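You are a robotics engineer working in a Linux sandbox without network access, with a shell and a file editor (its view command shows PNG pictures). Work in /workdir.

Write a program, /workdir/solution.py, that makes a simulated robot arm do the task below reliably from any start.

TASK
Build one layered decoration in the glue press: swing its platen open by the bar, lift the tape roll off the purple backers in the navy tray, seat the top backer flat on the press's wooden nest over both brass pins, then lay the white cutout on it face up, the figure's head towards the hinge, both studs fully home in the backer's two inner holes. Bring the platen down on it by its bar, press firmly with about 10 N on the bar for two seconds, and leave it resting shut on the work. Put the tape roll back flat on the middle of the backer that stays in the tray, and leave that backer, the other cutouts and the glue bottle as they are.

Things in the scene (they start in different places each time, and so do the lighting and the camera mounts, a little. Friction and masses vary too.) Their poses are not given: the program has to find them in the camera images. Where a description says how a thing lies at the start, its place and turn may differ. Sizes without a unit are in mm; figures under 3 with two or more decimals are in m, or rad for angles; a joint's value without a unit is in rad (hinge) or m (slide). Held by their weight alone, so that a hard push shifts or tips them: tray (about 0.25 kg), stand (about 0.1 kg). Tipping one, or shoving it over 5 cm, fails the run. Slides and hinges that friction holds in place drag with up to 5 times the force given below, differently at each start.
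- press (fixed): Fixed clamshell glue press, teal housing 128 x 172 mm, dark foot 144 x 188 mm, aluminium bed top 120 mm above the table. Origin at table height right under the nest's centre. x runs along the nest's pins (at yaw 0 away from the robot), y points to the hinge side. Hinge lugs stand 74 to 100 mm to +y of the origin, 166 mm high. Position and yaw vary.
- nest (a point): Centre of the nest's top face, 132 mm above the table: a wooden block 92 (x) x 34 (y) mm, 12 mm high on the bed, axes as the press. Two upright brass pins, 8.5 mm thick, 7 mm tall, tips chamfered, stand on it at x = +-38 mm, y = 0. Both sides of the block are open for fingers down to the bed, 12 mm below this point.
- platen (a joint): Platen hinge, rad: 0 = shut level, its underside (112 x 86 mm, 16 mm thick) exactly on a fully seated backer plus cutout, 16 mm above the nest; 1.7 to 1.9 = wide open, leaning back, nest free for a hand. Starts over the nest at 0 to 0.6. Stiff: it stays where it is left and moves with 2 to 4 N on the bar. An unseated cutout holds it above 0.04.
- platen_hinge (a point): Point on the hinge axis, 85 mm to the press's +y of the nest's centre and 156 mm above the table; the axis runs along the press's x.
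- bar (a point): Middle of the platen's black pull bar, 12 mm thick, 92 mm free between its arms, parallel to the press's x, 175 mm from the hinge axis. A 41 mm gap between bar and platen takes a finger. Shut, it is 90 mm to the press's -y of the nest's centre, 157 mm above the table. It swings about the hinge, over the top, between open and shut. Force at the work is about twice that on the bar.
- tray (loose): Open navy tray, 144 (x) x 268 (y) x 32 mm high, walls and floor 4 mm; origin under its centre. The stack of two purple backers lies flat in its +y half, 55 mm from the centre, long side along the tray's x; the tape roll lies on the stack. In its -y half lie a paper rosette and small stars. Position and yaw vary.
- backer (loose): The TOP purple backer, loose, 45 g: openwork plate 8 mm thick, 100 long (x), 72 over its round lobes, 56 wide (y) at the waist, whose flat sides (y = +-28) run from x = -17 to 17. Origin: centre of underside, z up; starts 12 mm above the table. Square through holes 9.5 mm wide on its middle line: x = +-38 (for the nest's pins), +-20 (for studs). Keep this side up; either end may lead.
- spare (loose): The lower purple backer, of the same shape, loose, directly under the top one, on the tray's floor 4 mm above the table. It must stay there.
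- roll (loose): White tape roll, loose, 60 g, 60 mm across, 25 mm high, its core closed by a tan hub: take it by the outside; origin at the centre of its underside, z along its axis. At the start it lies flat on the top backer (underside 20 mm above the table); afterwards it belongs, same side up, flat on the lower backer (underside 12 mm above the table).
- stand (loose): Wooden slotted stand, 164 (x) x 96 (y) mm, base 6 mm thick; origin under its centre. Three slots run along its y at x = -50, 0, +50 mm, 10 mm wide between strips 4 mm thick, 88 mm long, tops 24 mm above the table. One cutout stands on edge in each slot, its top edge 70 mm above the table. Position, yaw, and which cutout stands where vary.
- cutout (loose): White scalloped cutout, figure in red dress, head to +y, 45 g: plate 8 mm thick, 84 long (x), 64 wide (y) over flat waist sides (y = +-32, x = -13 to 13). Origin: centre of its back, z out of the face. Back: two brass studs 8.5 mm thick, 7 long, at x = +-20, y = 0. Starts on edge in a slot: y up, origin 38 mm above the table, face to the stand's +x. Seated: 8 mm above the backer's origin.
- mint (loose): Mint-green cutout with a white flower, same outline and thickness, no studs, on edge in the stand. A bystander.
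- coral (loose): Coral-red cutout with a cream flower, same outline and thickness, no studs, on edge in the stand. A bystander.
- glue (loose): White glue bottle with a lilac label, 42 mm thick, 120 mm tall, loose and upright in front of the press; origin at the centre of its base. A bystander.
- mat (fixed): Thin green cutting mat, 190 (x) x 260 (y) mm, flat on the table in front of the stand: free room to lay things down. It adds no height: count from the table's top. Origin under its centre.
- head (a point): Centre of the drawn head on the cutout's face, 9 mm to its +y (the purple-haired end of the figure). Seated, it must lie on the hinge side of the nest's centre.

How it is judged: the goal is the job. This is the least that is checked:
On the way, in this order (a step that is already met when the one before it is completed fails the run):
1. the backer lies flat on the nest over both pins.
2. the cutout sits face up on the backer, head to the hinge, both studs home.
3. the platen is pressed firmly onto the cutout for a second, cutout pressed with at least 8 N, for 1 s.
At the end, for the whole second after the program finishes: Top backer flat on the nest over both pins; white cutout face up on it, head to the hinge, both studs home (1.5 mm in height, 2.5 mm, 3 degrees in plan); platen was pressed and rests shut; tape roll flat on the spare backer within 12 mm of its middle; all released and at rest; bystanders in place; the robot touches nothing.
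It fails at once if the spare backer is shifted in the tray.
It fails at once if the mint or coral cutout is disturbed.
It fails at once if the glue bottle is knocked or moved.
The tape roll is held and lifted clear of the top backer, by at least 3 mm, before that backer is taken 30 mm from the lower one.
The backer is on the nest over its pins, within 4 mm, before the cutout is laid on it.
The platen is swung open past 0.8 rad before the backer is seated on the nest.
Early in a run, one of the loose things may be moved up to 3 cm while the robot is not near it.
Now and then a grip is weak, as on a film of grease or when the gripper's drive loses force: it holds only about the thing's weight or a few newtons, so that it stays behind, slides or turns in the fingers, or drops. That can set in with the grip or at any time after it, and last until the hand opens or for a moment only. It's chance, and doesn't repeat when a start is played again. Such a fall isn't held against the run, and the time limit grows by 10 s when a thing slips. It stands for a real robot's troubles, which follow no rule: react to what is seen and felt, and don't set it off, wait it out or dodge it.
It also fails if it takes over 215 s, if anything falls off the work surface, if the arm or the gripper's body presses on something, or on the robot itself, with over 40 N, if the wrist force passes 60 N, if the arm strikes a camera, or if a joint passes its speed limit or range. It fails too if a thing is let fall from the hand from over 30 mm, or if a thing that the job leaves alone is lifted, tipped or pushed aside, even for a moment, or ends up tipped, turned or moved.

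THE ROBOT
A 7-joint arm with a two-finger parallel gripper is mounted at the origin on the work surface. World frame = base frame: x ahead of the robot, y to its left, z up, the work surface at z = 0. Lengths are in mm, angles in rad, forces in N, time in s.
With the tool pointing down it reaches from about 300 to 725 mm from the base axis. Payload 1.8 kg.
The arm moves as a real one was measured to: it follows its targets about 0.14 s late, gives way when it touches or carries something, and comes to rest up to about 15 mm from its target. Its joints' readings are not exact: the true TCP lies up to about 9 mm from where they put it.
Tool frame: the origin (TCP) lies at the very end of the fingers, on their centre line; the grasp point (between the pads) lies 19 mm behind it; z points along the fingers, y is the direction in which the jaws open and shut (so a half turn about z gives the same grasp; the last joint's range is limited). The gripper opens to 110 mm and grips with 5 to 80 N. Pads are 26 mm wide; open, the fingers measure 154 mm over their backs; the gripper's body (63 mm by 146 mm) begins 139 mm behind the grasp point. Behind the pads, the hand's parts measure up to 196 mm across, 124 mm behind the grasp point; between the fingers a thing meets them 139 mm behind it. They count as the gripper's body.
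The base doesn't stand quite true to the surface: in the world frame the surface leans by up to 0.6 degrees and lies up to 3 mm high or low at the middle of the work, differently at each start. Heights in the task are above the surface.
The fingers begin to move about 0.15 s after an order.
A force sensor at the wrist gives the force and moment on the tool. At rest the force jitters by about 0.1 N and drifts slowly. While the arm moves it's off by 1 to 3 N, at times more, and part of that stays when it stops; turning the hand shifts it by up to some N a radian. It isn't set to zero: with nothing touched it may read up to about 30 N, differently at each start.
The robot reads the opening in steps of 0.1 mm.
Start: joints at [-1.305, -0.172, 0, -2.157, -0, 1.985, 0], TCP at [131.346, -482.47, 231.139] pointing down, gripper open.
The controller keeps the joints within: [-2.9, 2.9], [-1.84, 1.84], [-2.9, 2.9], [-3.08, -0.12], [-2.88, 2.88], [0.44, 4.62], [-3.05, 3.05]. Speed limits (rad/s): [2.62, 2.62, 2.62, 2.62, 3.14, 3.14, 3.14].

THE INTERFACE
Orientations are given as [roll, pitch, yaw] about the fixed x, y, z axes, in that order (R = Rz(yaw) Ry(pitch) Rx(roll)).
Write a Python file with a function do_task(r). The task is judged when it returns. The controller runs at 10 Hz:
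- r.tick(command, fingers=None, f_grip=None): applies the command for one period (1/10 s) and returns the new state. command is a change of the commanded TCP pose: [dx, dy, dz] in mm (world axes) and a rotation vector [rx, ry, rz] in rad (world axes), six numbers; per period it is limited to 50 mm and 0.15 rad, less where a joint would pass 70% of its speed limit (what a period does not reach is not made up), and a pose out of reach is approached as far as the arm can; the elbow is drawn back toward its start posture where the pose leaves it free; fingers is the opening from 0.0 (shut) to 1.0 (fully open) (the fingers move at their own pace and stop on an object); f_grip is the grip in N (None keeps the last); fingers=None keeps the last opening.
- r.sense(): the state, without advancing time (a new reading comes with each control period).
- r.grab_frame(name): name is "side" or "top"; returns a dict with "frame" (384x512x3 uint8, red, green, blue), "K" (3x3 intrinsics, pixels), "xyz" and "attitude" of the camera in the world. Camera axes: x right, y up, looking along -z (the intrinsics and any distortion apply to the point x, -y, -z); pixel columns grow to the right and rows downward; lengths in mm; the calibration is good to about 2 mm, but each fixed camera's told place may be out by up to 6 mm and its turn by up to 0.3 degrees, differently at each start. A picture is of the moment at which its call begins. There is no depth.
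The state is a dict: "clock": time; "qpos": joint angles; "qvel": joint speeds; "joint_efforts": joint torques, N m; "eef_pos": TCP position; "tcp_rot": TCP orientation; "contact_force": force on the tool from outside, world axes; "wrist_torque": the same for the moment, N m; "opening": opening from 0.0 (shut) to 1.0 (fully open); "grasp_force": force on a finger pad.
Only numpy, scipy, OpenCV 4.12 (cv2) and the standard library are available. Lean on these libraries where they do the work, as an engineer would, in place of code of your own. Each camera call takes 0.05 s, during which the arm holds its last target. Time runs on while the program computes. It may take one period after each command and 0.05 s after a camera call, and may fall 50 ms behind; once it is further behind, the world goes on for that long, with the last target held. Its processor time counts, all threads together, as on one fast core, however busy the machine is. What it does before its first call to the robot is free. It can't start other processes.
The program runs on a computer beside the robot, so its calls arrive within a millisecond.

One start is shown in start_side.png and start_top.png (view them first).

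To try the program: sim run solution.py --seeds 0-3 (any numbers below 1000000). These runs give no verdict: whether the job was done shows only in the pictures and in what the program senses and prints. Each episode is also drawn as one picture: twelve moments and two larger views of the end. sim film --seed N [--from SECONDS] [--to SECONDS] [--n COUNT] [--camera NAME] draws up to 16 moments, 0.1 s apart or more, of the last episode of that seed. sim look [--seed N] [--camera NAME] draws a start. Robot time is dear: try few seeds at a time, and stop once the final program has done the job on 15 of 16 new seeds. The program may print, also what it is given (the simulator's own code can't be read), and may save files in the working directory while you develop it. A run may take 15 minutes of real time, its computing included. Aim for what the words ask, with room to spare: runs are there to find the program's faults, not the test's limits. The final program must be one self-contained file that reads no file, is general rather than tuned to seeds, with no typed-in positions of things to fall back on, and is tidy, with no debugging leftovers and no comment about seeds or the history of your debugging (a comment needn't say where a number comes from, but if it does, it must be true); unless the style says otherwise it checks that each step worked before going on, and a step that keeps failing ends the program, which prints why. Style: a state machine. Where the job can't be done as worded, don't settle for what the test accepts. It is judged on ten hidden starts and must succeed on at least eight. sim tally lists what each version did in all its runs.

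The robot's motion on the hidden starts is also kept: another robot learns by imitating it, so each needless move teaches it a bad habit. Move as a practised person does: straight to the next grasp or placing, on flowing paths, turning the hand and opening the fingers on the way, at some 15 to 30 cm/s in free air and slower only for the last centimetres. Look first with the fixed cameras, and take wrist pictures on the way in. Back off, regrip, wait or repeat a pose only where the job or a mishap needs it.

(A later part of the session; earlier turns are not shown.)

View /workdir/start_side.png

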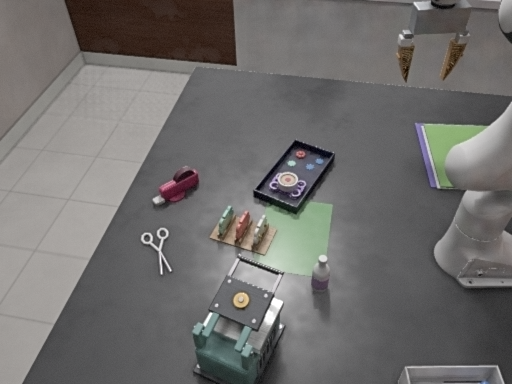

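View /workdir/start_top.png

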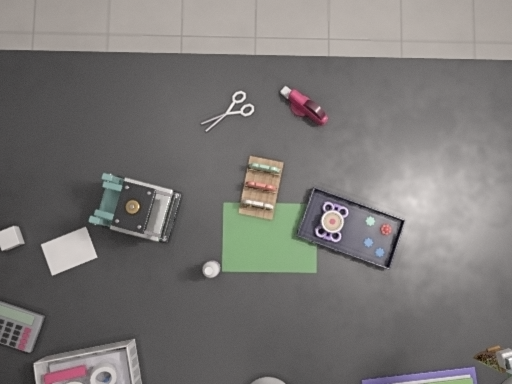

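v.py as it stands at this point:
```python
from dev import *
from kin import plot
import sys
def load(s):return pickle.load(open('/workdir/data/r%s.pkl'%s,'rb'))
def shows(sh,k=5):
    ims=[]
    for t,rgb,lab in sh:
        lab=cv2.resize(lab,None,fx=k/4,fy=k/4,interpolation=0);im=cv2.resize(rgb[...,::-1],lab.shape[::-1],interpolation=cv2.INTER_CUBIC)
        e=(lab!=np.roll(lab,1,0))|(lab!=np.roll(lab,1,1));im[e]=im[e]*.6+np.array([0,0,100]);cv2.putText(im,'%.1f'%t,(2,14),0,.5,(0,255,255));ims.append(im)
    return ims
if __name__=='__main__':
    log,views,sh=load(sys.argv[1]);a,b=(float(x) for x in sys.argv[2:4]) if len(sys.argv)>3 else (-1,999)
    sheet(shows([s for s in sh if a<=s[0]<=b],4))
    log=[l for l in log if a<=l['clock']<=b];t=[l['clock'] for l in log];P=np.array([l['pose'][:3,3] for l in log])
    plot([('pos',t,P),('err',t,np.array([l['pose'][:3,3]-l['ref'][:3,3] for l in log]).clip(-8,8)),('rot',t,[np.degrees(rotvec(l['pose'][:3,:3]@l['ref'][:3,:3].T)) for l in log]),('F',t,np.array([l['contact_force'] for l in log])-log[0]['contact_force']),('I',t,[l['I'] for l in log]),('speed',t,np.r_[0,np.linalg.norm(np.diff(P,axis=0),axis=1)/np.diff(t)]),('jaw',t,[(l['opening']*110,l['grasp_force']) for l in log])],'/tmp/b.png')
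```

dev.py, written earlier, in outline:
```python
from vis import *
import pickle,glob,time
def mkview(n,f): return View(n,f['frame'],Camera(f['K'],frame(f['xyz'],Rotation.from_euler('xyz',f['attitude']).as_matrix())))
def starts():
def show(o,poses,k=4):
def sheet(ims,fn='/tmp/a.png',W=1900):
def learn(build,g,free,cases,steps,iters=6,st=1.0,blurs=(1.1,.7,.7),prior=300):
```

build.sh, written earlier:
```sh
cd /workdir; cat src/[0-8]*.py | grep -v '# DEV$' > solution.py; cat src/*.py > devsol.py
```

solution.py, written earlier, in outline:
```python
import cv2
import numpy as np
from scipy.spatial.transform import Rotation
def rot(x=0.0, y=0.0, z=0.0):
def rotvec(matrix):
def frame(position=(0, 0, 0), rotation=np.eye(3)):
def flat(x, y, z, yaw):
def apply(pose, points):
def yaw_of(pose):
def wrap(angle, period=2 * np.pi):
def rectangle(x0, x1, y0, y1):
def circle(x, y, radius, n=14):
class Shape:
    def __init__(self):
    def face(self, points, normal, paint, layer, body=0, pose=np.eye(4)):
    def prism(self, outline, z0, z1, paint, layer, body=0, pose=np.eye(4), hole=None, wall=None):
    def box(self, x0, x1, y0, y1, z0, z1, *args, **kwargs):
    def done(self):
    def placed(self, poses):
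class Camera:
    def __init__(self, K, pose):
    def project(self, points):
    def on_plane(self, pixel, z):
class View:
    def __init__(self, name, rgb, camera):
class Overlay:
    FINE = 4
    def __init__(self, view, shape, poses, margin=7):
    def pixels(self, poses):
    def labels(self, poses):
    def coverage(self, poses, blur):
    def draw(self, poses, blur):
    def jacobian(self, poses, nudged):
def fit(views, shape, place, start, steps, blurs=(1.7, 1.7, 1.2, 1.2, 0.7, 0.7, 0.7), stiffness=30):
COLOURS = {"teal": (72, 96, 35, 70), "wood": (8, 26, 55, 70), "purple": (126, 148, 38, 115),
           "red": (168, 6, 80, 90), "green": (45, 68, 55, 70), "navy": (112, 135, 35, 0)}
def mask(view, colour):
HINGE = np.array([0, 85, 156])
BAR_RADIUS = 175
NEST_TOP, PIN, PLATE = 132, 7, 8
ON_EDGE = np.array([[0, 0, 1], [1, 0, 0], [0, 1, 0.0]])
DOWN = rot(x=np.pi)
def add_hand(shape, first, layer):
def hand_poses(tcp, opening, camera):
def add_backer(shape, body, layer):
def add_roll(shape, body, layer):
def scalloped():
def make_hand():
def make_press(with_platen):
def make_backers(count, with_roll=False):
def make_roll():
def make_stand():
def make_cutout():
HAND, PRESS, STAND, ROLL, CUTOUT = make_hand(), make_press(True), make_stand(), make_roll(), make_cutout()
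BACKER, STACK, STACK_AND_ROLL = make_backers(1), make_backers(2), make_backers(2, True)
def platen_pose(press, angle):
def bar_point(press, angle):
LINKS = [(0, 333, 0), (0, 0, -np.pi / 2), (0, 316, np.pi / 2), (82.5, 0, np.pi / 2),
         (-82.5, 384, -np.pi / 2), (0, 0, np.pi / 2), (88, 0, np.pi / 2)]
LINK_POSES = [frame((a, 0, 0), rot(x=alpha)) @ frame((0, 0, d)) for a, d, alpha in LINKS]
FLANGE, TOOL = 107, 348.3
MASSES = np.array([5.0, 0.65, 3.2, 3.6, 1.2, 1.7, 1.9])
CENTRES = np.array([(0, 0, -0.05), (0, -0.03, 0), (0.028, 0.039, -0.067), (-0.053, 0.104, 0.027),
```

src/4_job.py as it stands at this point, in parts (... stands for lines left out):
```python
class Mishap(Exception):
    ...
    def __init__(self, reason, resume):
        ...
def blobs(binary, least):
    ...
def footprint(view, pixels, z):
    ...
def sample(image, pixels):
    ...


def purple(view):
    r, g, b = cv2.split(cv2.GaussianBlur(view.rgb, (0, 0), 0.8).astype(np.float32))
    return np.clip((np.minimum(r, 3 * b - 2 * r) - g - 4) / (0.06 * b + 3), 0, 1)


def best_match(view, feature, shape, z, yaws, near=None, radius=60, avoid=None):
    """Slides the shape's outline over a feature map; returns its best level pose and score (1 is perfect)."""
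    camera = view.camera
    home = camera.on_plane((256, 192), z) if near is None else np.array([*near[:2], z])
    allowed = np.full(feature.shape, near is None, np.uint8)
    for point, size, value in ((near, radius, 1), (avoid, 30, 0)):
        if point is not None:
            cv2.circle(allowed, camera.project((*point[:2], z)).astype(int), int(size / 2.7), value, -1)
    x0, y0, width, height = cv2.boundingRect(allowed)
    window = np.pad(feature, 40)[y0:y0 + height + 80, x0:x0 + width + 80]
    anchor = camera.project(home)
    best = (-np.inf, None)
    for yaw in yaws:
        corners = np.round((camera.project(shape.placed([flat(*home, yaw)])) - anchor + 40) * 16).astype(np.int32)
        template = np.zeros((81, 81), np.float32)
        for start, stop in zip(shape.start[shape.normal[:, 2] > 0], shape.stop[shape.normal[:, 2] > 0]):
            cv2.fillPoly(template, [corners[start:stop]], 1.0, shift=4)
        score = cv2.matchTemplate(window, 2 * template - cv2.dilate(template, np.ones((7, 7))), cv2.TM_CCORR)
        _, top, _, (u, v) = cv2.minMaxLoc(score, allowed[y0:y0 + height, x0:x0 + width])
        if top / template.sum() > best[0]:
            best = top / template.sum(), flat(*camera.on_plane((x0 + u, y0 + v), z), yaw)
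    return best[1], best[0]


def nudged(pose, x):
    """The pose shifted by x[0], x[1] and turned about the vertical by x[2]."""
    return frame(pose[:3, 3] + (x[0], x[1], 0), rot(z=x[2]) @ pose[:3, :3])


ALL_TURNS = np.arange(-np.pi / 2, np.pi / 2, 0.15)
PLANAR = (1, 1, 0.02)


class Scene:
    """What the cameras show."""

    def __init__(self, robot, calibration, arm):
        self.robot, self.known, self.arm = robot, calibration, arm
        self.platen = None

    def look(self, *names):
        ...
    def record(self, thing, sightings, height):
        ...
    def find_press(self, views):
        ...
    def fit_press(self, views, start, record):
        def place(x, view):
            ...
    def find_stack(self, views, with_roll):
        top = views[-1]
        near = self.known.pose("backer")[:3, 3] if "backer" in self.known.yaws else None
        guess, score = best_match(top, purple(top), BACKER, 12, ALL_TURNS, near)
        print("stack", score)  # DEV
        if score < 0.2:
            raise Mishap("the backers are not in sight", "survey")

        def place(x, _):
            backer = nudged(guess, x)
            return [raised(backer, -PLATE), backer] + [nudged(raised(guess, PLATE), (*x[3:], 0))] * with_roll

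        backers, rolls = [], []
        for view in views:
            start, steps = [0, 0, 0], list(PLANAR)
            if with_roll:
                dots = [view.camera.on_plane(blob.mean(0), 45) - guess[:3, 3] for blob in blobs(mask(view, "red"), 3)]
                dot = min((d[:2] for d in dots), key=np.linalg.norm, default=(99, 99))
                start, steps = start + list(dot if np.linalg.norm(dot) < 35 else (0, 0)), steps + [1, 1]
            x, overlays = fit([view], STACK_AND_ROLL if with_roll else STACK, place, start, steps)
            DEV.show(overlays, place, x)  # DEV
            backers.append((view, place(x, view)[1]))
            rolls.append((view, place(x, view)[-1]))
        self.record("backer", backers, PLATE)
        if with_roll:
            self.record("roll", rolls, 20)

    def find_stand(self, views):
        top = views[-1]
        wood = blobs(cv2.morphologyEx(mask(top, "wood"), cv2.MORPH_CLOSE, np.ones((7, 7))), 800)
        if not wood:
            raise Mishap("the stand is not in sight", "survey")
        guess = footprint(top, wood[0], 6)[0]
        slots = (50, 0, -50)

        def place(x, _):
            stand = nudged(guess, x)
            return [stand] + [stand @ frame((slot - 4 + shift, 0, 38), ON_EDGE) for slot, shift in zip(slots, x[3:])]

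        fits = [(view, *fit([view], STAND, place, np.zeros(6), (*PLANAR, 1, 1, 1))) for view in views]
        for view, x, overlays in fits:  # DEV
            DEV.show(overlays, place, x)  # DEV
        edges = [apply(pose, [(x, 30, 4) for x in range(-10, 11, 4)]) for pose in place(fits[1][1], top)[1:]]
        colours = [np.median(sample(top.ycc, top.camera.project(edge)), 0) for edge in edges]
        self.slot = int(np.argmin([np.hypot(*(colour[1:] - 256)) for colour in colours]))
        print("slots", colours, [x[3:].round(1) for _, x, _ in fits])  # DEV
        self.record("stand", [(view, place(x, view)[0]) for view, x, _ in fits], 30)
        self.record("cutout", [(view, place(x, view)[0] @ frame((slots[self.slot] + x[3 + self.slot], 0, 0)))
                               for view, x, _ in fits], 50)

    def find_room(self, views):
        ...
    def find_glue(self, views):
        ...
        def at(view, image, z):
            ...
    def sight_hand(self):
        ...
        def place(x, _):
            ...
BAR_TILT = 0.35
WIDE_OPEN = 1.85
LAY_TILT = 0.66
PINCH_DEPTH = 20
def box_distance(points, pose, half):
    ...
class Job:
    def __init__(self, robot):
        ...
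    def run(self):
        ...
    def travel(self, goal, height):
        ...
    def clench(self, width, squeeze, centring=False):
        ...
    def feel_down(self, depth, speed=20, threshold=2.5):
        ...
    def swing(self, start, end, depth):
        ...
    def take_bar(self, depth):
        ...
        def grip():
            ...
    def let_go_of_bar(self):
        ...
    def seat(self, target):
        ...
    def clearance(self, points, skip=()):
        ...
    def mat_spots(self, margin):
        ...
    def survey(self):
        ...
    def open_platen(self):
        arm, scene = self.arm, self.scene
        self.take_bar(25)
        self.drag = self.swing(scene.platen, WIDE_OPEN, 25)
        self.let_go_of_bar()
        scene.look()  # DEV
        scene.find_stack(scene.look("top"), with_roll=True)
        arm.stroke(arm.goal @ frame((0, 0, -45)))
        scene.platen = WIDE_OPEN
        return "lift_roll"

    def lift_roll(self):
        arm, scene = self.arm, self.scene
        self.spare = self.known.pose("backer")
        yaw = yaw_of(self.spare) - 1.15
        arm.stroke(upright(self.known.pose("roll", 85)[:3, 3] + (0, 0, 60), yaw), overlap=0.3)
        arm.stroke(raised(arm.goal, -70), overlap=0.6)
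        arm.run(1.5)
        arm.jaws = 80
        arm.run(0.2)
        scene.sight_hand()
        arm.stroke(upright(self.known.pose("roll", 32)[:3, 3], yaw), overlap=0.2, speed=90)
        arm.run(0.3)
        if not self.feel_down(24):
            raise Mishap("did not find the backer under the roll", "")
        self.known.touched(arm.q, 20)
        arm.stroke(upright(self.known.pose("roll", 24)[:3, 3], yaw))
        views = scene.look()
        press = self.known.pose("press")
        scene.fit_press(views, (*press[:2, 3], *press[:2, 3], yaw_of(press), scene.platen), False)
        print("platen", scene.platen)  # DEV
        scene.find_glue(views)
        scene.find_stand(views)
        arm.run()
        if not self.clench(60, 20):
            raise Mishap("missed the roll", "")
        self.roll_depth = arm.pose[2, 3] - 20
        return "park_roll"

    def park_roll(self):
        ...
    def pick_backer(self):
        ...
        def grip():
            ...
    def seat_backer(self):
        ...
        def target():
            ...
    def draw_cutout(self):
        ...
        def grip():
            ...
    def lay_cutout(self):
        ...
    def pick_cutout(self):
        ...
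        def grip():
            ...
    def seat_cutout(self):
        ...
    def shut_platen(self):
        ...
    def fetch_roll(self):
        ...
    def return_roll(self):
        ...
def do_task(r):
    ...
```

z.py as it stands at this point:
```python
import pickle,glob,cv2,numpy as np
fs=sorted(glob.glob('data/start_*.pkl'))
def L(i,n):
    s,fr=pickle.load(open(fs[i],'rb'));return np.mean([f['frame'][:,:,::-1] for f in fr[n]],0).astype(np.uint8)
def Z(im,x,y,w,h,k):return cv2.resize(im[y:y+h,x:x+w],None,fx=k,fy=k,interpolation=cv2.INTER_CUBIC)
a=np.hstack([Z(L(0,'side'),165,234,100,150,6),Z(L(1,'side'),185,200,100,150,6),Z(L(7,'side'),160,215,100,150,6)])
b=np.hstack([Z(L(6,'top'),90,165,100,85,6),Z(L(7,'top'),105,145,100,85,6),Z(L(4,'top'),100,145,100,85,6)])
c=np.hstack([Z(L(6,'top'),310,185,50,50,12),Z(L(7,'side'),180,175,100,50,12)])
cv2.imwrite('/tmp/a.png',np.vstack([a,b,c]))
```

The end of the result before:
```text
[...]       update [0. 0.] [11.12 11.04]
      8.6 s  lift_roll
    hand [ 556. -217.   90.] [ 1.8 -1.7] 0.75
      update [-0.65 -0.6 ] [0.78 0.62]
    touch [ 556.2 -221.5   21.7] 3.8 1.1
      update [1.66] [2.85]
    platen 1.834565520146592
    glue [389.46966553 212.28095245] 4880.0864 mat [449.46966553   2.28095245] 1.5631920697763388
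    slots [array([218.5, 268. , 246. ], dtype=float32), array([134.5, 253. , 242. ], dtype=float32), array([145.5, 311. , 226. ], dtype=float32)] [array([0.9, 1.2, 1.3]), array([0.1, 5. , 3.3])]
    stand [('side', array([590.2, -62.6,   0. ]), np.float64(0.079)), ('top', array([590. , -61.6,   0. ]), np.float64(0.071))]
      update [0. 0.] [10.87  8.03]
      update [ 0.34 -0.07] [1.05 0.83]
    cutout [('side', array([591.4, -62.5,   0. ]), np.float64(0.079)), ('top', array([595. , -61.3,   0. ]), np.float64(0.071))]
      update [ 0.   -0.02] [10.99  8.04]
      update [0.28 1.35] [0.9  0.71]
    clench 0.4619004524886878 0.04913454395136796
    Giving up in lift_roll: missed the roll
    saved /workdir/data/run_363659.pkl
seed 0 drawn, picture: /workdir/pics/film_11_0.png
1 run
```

```bash
cd /workdir; cat > vv.py <<'E'
from v import *
log,views,sh=load(sys.argv[1]);a,b=(float(x) for x in sys.argv[2:4]) if len(sys.argv)>3 else (-1,999);k=float(sys.argv[4]) if len(sys.argv)>4 else 1.4
ims=[]
for v in views:
    if a<=v['state']['clock']<=b:
        im=v['rgb'][...,::-1];im=im[110:320,70:420] if v['name']=='top' else im[80:350,150:380];im=cv2.resize(im,None,fx=k,fy=k,interpolation=cv2.INTER_CUBIC);cv2.putText(im,'%.1f'%v['state']['clock'],(2,14),0,.5,(0,255,255));ims.append(im)
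sheet(ims,'/tmp/c.png')
E
python3 vv.py 0; cat > m2.py <<'E'
from dev import *
import solution as S
ims=[]
for V in starts():
    v=V[0];f=S.purple(v);im=np.vstack([v.rgb[130:240,290:440,::-1],cv2.cvtColor((f[130:240,290:440]*255).astype(np.uint8),cv2.COLOR_GRAY2BGR)]);ims.append(cv2.resize(im,None,fx=3,fy=3,interpolation=0))
sheet(ims)
E
python3 m2.py
```

View /tmp/c.png

View /tmp/a.png

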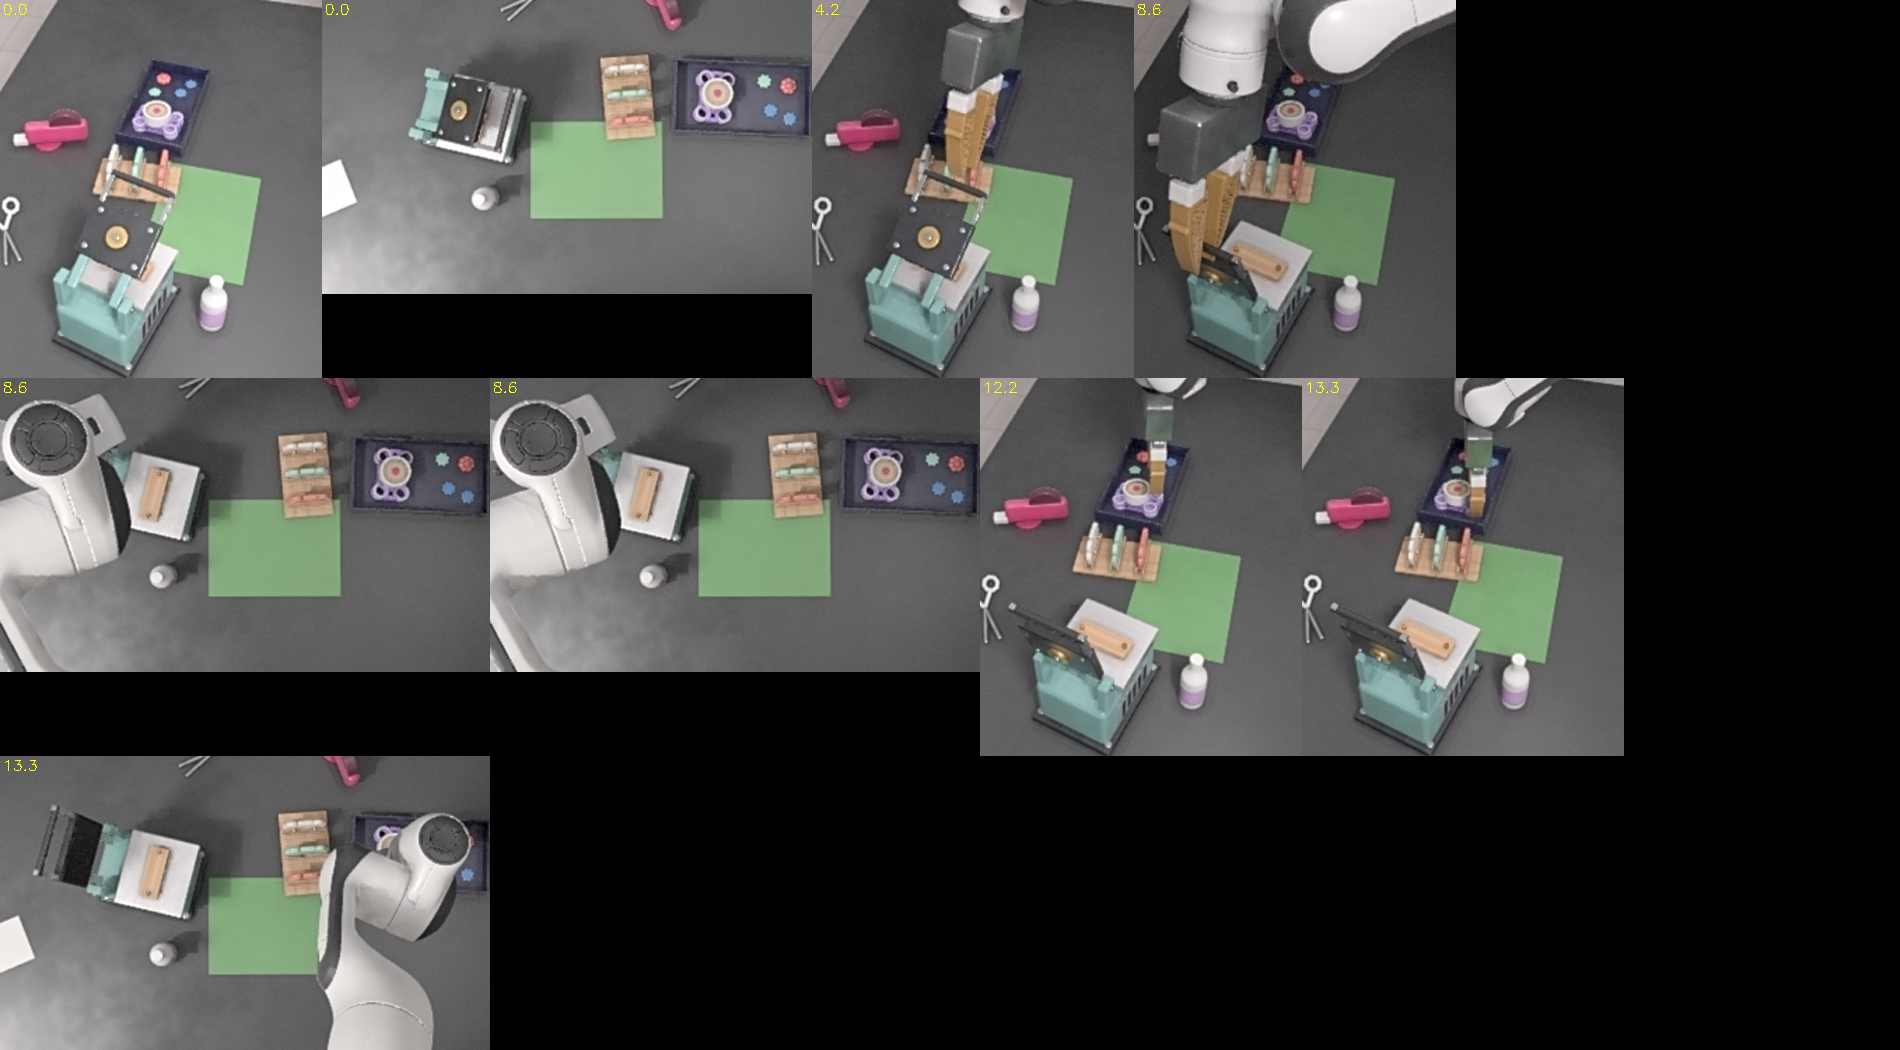

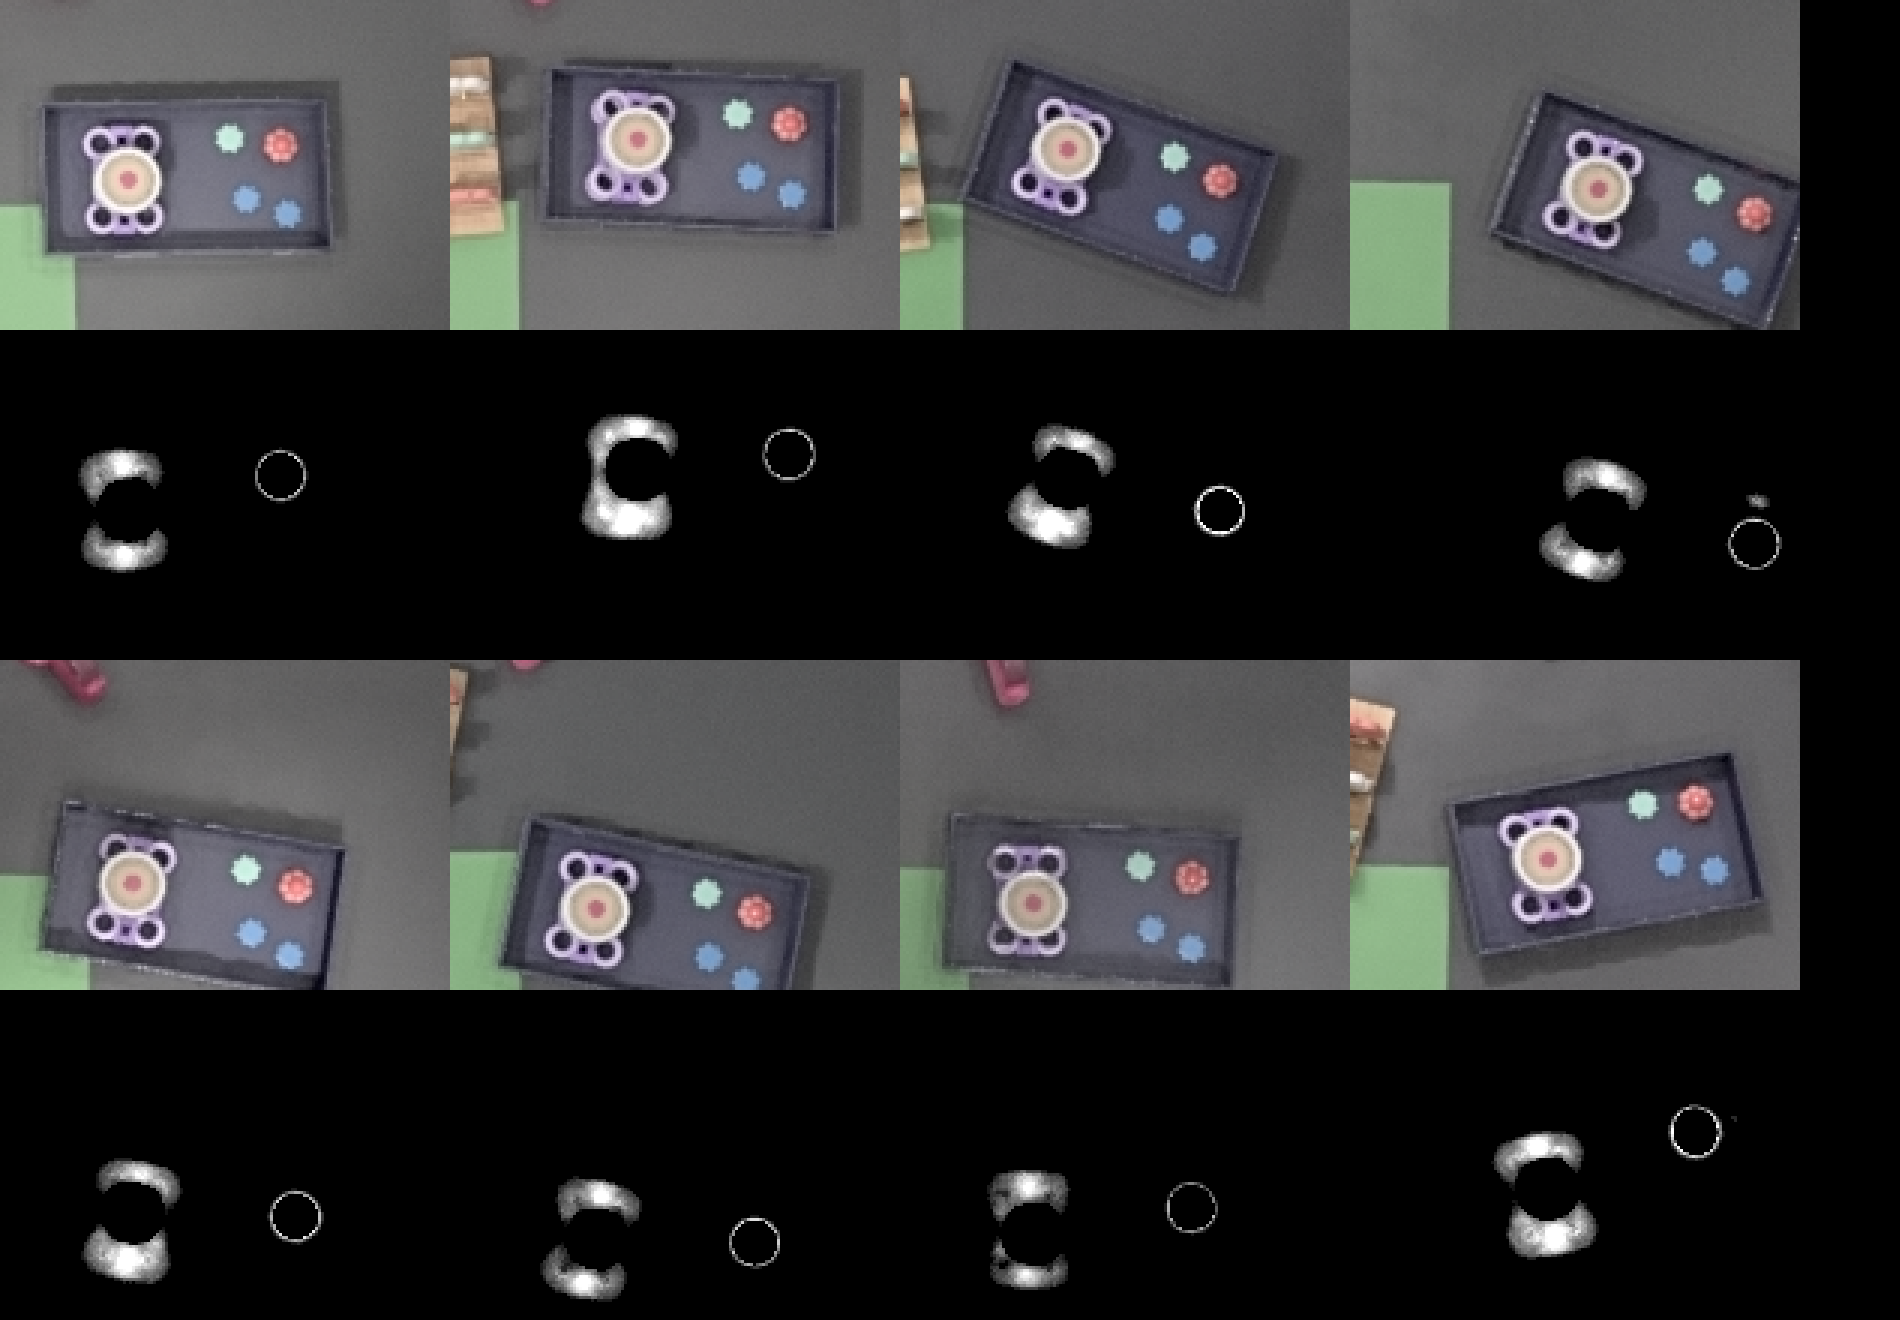

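```bash
cd /workdir; python3 - <<'E'
s=open('src/4_job.py').read()
s=s.replace("def best_match(view, feature, shape, z, yaws, near=None, radius=60, avoid=None):","def best_match(view, feature, outlines, z, yaws, near=None, radius=60, avoid=None):")
s=s.replace('"""Slides the shape\'s outline over a feature map; returns its best level pose and score (1 is perfect)."""','"""Slides (outline, value) patches over a feature map; returns their best level pose and score (1 is perfect)."""')
a=s.index("        corners = np.round((camera.project(shape.placed");b=s.index("        score = cv2.matchTemplate")
s=s[:a]+'''        template = np.zeros((81, 81), np.float32)
        for outline, value in outlines:
            corners = camera.project(apply(flat(*home, yaw), np.c_[outline, np.zeros(len(outline))])) - anchor + 40
            cv2.fillPoly(template, [np.round(corners * 16).astype(np.int32)], value, shift=4)
'''+s[b:]
s=s.replace("best_match(top, purple(top), BACKER, 12, ALL_TURNS, near)","best_match(top, purple(top), BACKER_PATCH + [(circle(0, 0, 34), 0)] * with_roll, 20, ALL_TURNS, near)\n        guess = raised(guess, -PLATE)")
s=s.replace("PLANAR = (1, 1, 0.02)","PLANAR = (1, 1, 0.02)\nBACKER_PATCH = [(rectangle(-50, 50, -34, 34), 1)]")
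a=s.index("        edges = [apply(pose");b=s.index('        print("slots"')
s=s[:a]+'''        if self.slot is None:
            edge = np.array([(x, y, 60) for x in (-2, 0, 2) for y in range(-30, 31, 5)])
            colours = [sample(top.ycc[..., 1], top.camera.project(apply(guess, edge + (slot, 0, 0)))).mean() for slot in slots]
            self.slot = int(np.argsort(colours)[1])
            print(colours)  # DEV
'''+s[b:].replace('print("slots", colours,','print("slots", self.slot,')
s=s.replace("        self.platen = None","        self.platen = self.slot = None")
s=s.replace('''        scene.find_stack(scene.look("top"), with_roll=True)
''','''        views = scene.look("top")
        scene.find_stack(views, with_roll=True)
        scene.find_stand(views)
''').replace("        scene.find_glue(views)\n        scene.find_stand(views)\n","        scene.find_glue(views)\n        scene.find_stand(views)\n")
open('src/4_job.py','w').write(s)
E
cat > off.py <<'E'
from v import *
import devsol as S
class FR:
    def __init__(s,fr):s.fr=fr
    def grab_frame(s,n):return s.fr[n][0]
class A: state={'clock':0};q=np.zeros(7)
def scenes():
  for f in sorted(glob.glob('data/start_*.pkl')):
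    st,fr=pickle.load(open(f,'rb'));yield S.Scene(FR(fr),S.Calibration(),A)
def sh(k=5):return shows([(t,o.view.rgb[o.low[1]:o.high[1],o.low[0]:o.high[0]],o.labels(p)) for o,p,t in S.DEV.shows],k)
if __name__=='__main__':
  for sc in scenes():
    V=sc.look();sc.find_room(V);sc.find_stack(V,True);sc.find_stand(V);print()
  sheet(sh(4))
E
sh build.sh; python3 off.py | sed 's/np.float..//g;s/array//g'
```

View /tmp/a.png

```text
glue [431.146 115.538] 3895.0442 mat [441.146  10.538] -1.5672234483417231
stack 0.37091398
backer [('side', ([ 558.6, -174.3,   12. ]), (0.01)), ('top', ([ 556.3, -165.6,   12. ]), (0.006))]
  update [0. 0.] [10.21  7.24]
  update [ 3.09 -0.87] [2.94 2.36]
roll [('side', ([ 555.8, -176. ,   20. ]), (0.079)), ('top', ([ 553.6, -167.2,   20. ]), (0.079))]
  update [-0.09 -1.37] [10.26  7.12]
  update [ 0.27 -0.04] [1.09 0.81]
[(326.76923), (238.35898), (264.6154)]
slots 2 [([2.1, 1.8, 1.9]), ([2.6, 1.8, 1.3])]
stand [('side', ([648.2,  26.8,   0. ]), (0.247)), ('top', ([645.8,  34.4,   0. ]), (0.239))]
  update [-0.1  -1.43] [11.21  8.57]
  update [ 0.04 -0.02] [0.96 0.74]
cutout [('side', ([601.5,  15.1,   0. ]), (0.247)), ('top', ([598.5,  22.9,   0. ]), (0.239))]
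  update [-0.09 -1.42] [11.32  8.56]
  update [ 0.09 -0.29] [0.85 0.67]

glue [394.478 213.607] 3930.1184 mat [449.478   3.607] 1.5631920697763388
stack 0.32807705
backer [('side', ([ 583.7, -228. ,   12. ]), (-0.092)), ('top', ([ 592.1, -232. ,   12. ]), (-0.111))]
  update [0. 0.] [10.06  6.99]
  update [-1.35  3.06] [3.05 2.41]
roll [('side', ([ 587.8, -228.6,   20. ]), (-0.071)), ('top', ([ 596. , -233.6,   20. ]), (-0.071))]
  update [1.18 0.86] [10.09  6.85]
  update [-0.46  0.08] [1.13 0.82]
[(268.76923), (241.1282), (320.71796)]
slots 0 [([5.9, 4.8, 3.6]), ([0.9, 3.5, 6.3])]
stand [('side', ([586.1, -62.8,   0. ]), (0.055)), ('top', ([593.5, -60.4,   0. ]), (0.075))]
  update [1.2  0.96] [10.91  8.06]
  update [ 2.22 -0.15] [0.95 0.72]
cutout [('side', ([641.9, -59.7,   0. ]), (0.055)), ('top', ([644.3, -56.5,   0. ]), (0.075))]
  update [1.23 0.78] [10.98  7.96]
  update [ 1.58 -1.99] [0.88 0.68]

glue [356.333 156.224] 6523.093 mat [451.333   1.224] -1.5690971305409969
stack 0.34848857
backer [('side', ([ 596.5, -213.2,   12. ]), (-0.353)), ('top', ([ 592.3, -219.5,   12. ]), (-0.349))]
  update [0. 0.] [9.87 6.95]
  update [-2.21 -1.52] [2.97 2.37]
roll [('side', ([ 598.5, -210.2,   20. ]), (-0.371)), ('top', ([ 596.4, -220.4,   20. ]), (-0.371))]
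  update [-0.88  0.76] [9.92 6.84]
  update [-1.57  0.64] [1.11 0.81]
[(316.0), (249.33333), (271.1282)]
slots 2 [([-0.3, -0.8,  0.2]), ([4.3, 1.3, 0.5])]
stand [('side', ([581.9, -30.7,   0. ]), (0.148)), ('top', ([579.7, -38.3,   0. ]), (0.134))]
  update [-0.83  1.13] [10.78  8.16]
  update [-0.16  0.32] [0.94 0.72]
cutout [('side', ([532.6, -38. ,   0. ]), (0.148)), ('top', ([530.7, -44.9,   0. ]), (0.134))]
  update [-0.81  1.13] [10.93  8.22]
  update [0.15 0.31] [0.87 0.67]

glue [446.576 146.245] 5576.9775 mat [446.576  -3.755] 1.5681359620239617
stack 0.3950744
backer [('side', ([ 538.8, -262.7,   12. ]), (-0.311)), ('top', ([ 537.4, -264.9,   12. ]), (-0.296))]
  update [0. 0.] [9.81 6.6 ]
  update [-0.79 -0.53] [3.15 2.4 ]
roll [('side', ([ 535.9, -262.8,   20. ]), (-0.371)), ('top', ([ 535.7, -263.8,   20. ]), (-0.371))]
  update [-0.3   0.27] [9.85 6.46]
  update [0.38 0.44] [1.17 0.81]
[(241.58974), (321.02563), (267.17947)]
slots 2 [([2.9, 1.7, 0.7]), ([ 1.2, -0.2, -0.2])]
stand [('side', ([628.2,  57.2,   0. ]), (-0.1)), ('top', ([630.8,  55.6,   0. ]), (-0.094))]
  update [-0.19  0.21] [11.47  8.8 ]
  update [-0.13  1.18] [1.06 0.8 ]
cutout [('side', ([579.2,  62.1,   0. ]), (-0.1)), ('top', ([580.8,  60.3,   0. ]), (-0.094))]
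  update [-0.11  0.38] [11.69  8.98]
  update [-0.15  0.28] [0.87 0.69]

glue [431.922 130.604] 3031.0408 mat [441.922   0.604] -1.5696305031906164
stack 0.3704889
backer [('side', ([ 525.5, -164. ,   12. ]), (-0.152)), ('top', ([ 520.7, -167.5,   12. ]), (-0.165))]
  update [0. 0.] [10.35  7.55]
  update [-1.26 -1.7 ] [2.88 2.34]
roll [('side', ([ 531. , -163.2,   20. ]), (-0.071)), ('top', ([ 525.6, -165.1,   20. ]), (-0.071))]
  update [-0.86  0.41] [10.4   7.45]
  update [ 0.53 -0.32] [1.07 0.8 ]
[(265.28204), (243.17949), (312.51282)]
slots 0 [([1.8, 2.1, 3.7]), ([1. , 1.6, 2.3])]
stand [('side', ([622.6,  80.6,   0. ]), (-0.178)), ('top', ([620.2,  80.5,   0. ]), (-0.189))]
  update [-0.96  0.28] [11.69  9.41]
  update [0.82 0.79] [0.96 0.75]
cutout [('side', ([673.7,  71.4,   0. ]), (-0.178)), ('top', ([670.2,  70.9,   0. ]), (-0.189))]
  update [-0.87  0.33] [11.74  9.24]
  update [0.29 0.08] [0.85 0.68]

glue [399.486 136.915] 4650.5796 mat [444.486   1.915] -1.5693176536730826
stack 0.3436169
backer [('side', ([ 485.1, -190.5,   12. ]), (-0.225)), ('top', ([ 482.7, -192.7,   12. ]), (-0.228))]
  update [0. 0.] [10.21  7.29]
  update [-0.82 -0.87] [2.96 2.38]
roll [('side', ([ 484.2, -190.3,   20. ]), (-0.371)), ('top', ([ 481.9, -193.4,   20. ]), (-0.371))]
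  update [-0.45  0.27] [10.26  7.17]
  update [-0.4   0.03] [1.1  0.81]
[(321.48718), (264.05127), (237.84616)]
slots 1 [([0.7, 0. , 1. ]), ([3.4, 1.5, 3.1])]
stand [('side', ([641.5, -20.8,   0. ]), (-0.208)), ('top', ([638. , -19.8,   0. ]), (-0.218))]
  update [-0.47  0.35] [10.89  8.22]
  update [ 1.18 -0.5 ] [0.99 0.76]
cutout [('side', ([641.5, -20.8,   0. ]), (-0.208)), ('top', ([639.4, -20.2,   0. ]), (-0.218))]
  update [-0.47  0.12] [11.01  8.22]
  update [0.53 0.21] [0.88 0.69]

glue [413.66  122.936] 4502.1133 mat [443.66   -2.064] -1.5580247039834472
stack 0.28421375
backer [('side', ([ 511.8, -184.1,   12. ]), (-0.026)), ('top', ([ 509.6, -185.4,   12. ]), (-0.008))]
  update [0. 0.] [10.26  7.36]
  update [-0.49 -0.78] [2.95 2.36]
roll [('side', ([ 507.4, -185.6,   20. ]), (-0.071)), ('top', ([ 505.7, -187.9,   20. ]), (-0.071))]
  update [-0.39  0.14] [10.31  7.23]
  update [-0.36  0.12] [1.09 0.8 ]
[(266.46155), (316.2564), (251.33333)]
slots 0 [([0.9, 1.3, 0.6]), ([4.1, 3.9, 1.1])]
stand [('side', ([588. ,  24.2,   0. ]), (-0.001)), ('top', ([583.5,  26.4,   0. ]), (0.01))]
  update [-0.39  0.22] [11.37  8.83]
  update [ 1.38 -0.97] [0.96 0.74]
cutout [('side', ([639. ,  24.2,   0. ]), (-0.001)), ('top', ([637.6,  26.9,   0. ]), (0.01))]
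  update [-0.41 -0.05] [11.46  8.72]
  update [0.88 0.56] [0.87 0.69]

glue [419.773 153.337] 3172.4365 mat [444.773  -1.663] 1.5669906695971734
stack 0.36409324
backer [('side', ([ 547. , -213.7,   12. ]), (0.176)), ('top', ([ 543.1, -218.3,   12. ]), (0.191))]
  update [0. 0.] [10.09  7.16]
  update [-1.64 -1.43] [3.02 2.4 ]
roll [('side', ([ 549.8, -212. ,   20. ]), (0.229)), ('top', ([ 546.6, -215.9,   20. ]), (0.229))]
  update [-0.75  0.58] [10.14  7.05]
  update [0.14 0.18] [1.12 0.81]
[(325.02563), (264.41025), (238.82051)]
slots 1 [([5. , 4.4, 3.9]), ([8.6, 2.9, 2.7])]
stand [('side', ([617. , -13.2,   0. ]), (-0.227)), ('top', ([615. , -11.4,   0. ]), (-0.219))]
  update [-0.72  0.55] [11.01  8.42]
  update [1.96 0.5 ] [0.96 0.74]
cutout [('side', ([621.3, -14.2,   0. ]), (-0.227)), ('top', ([617.9, -12.1,   0. ]), (-0.219))]
  update [-0.64  0.44] [11.12  8.4 ]
  update [ 1.24 -0.21] [0.87 0.68]
```

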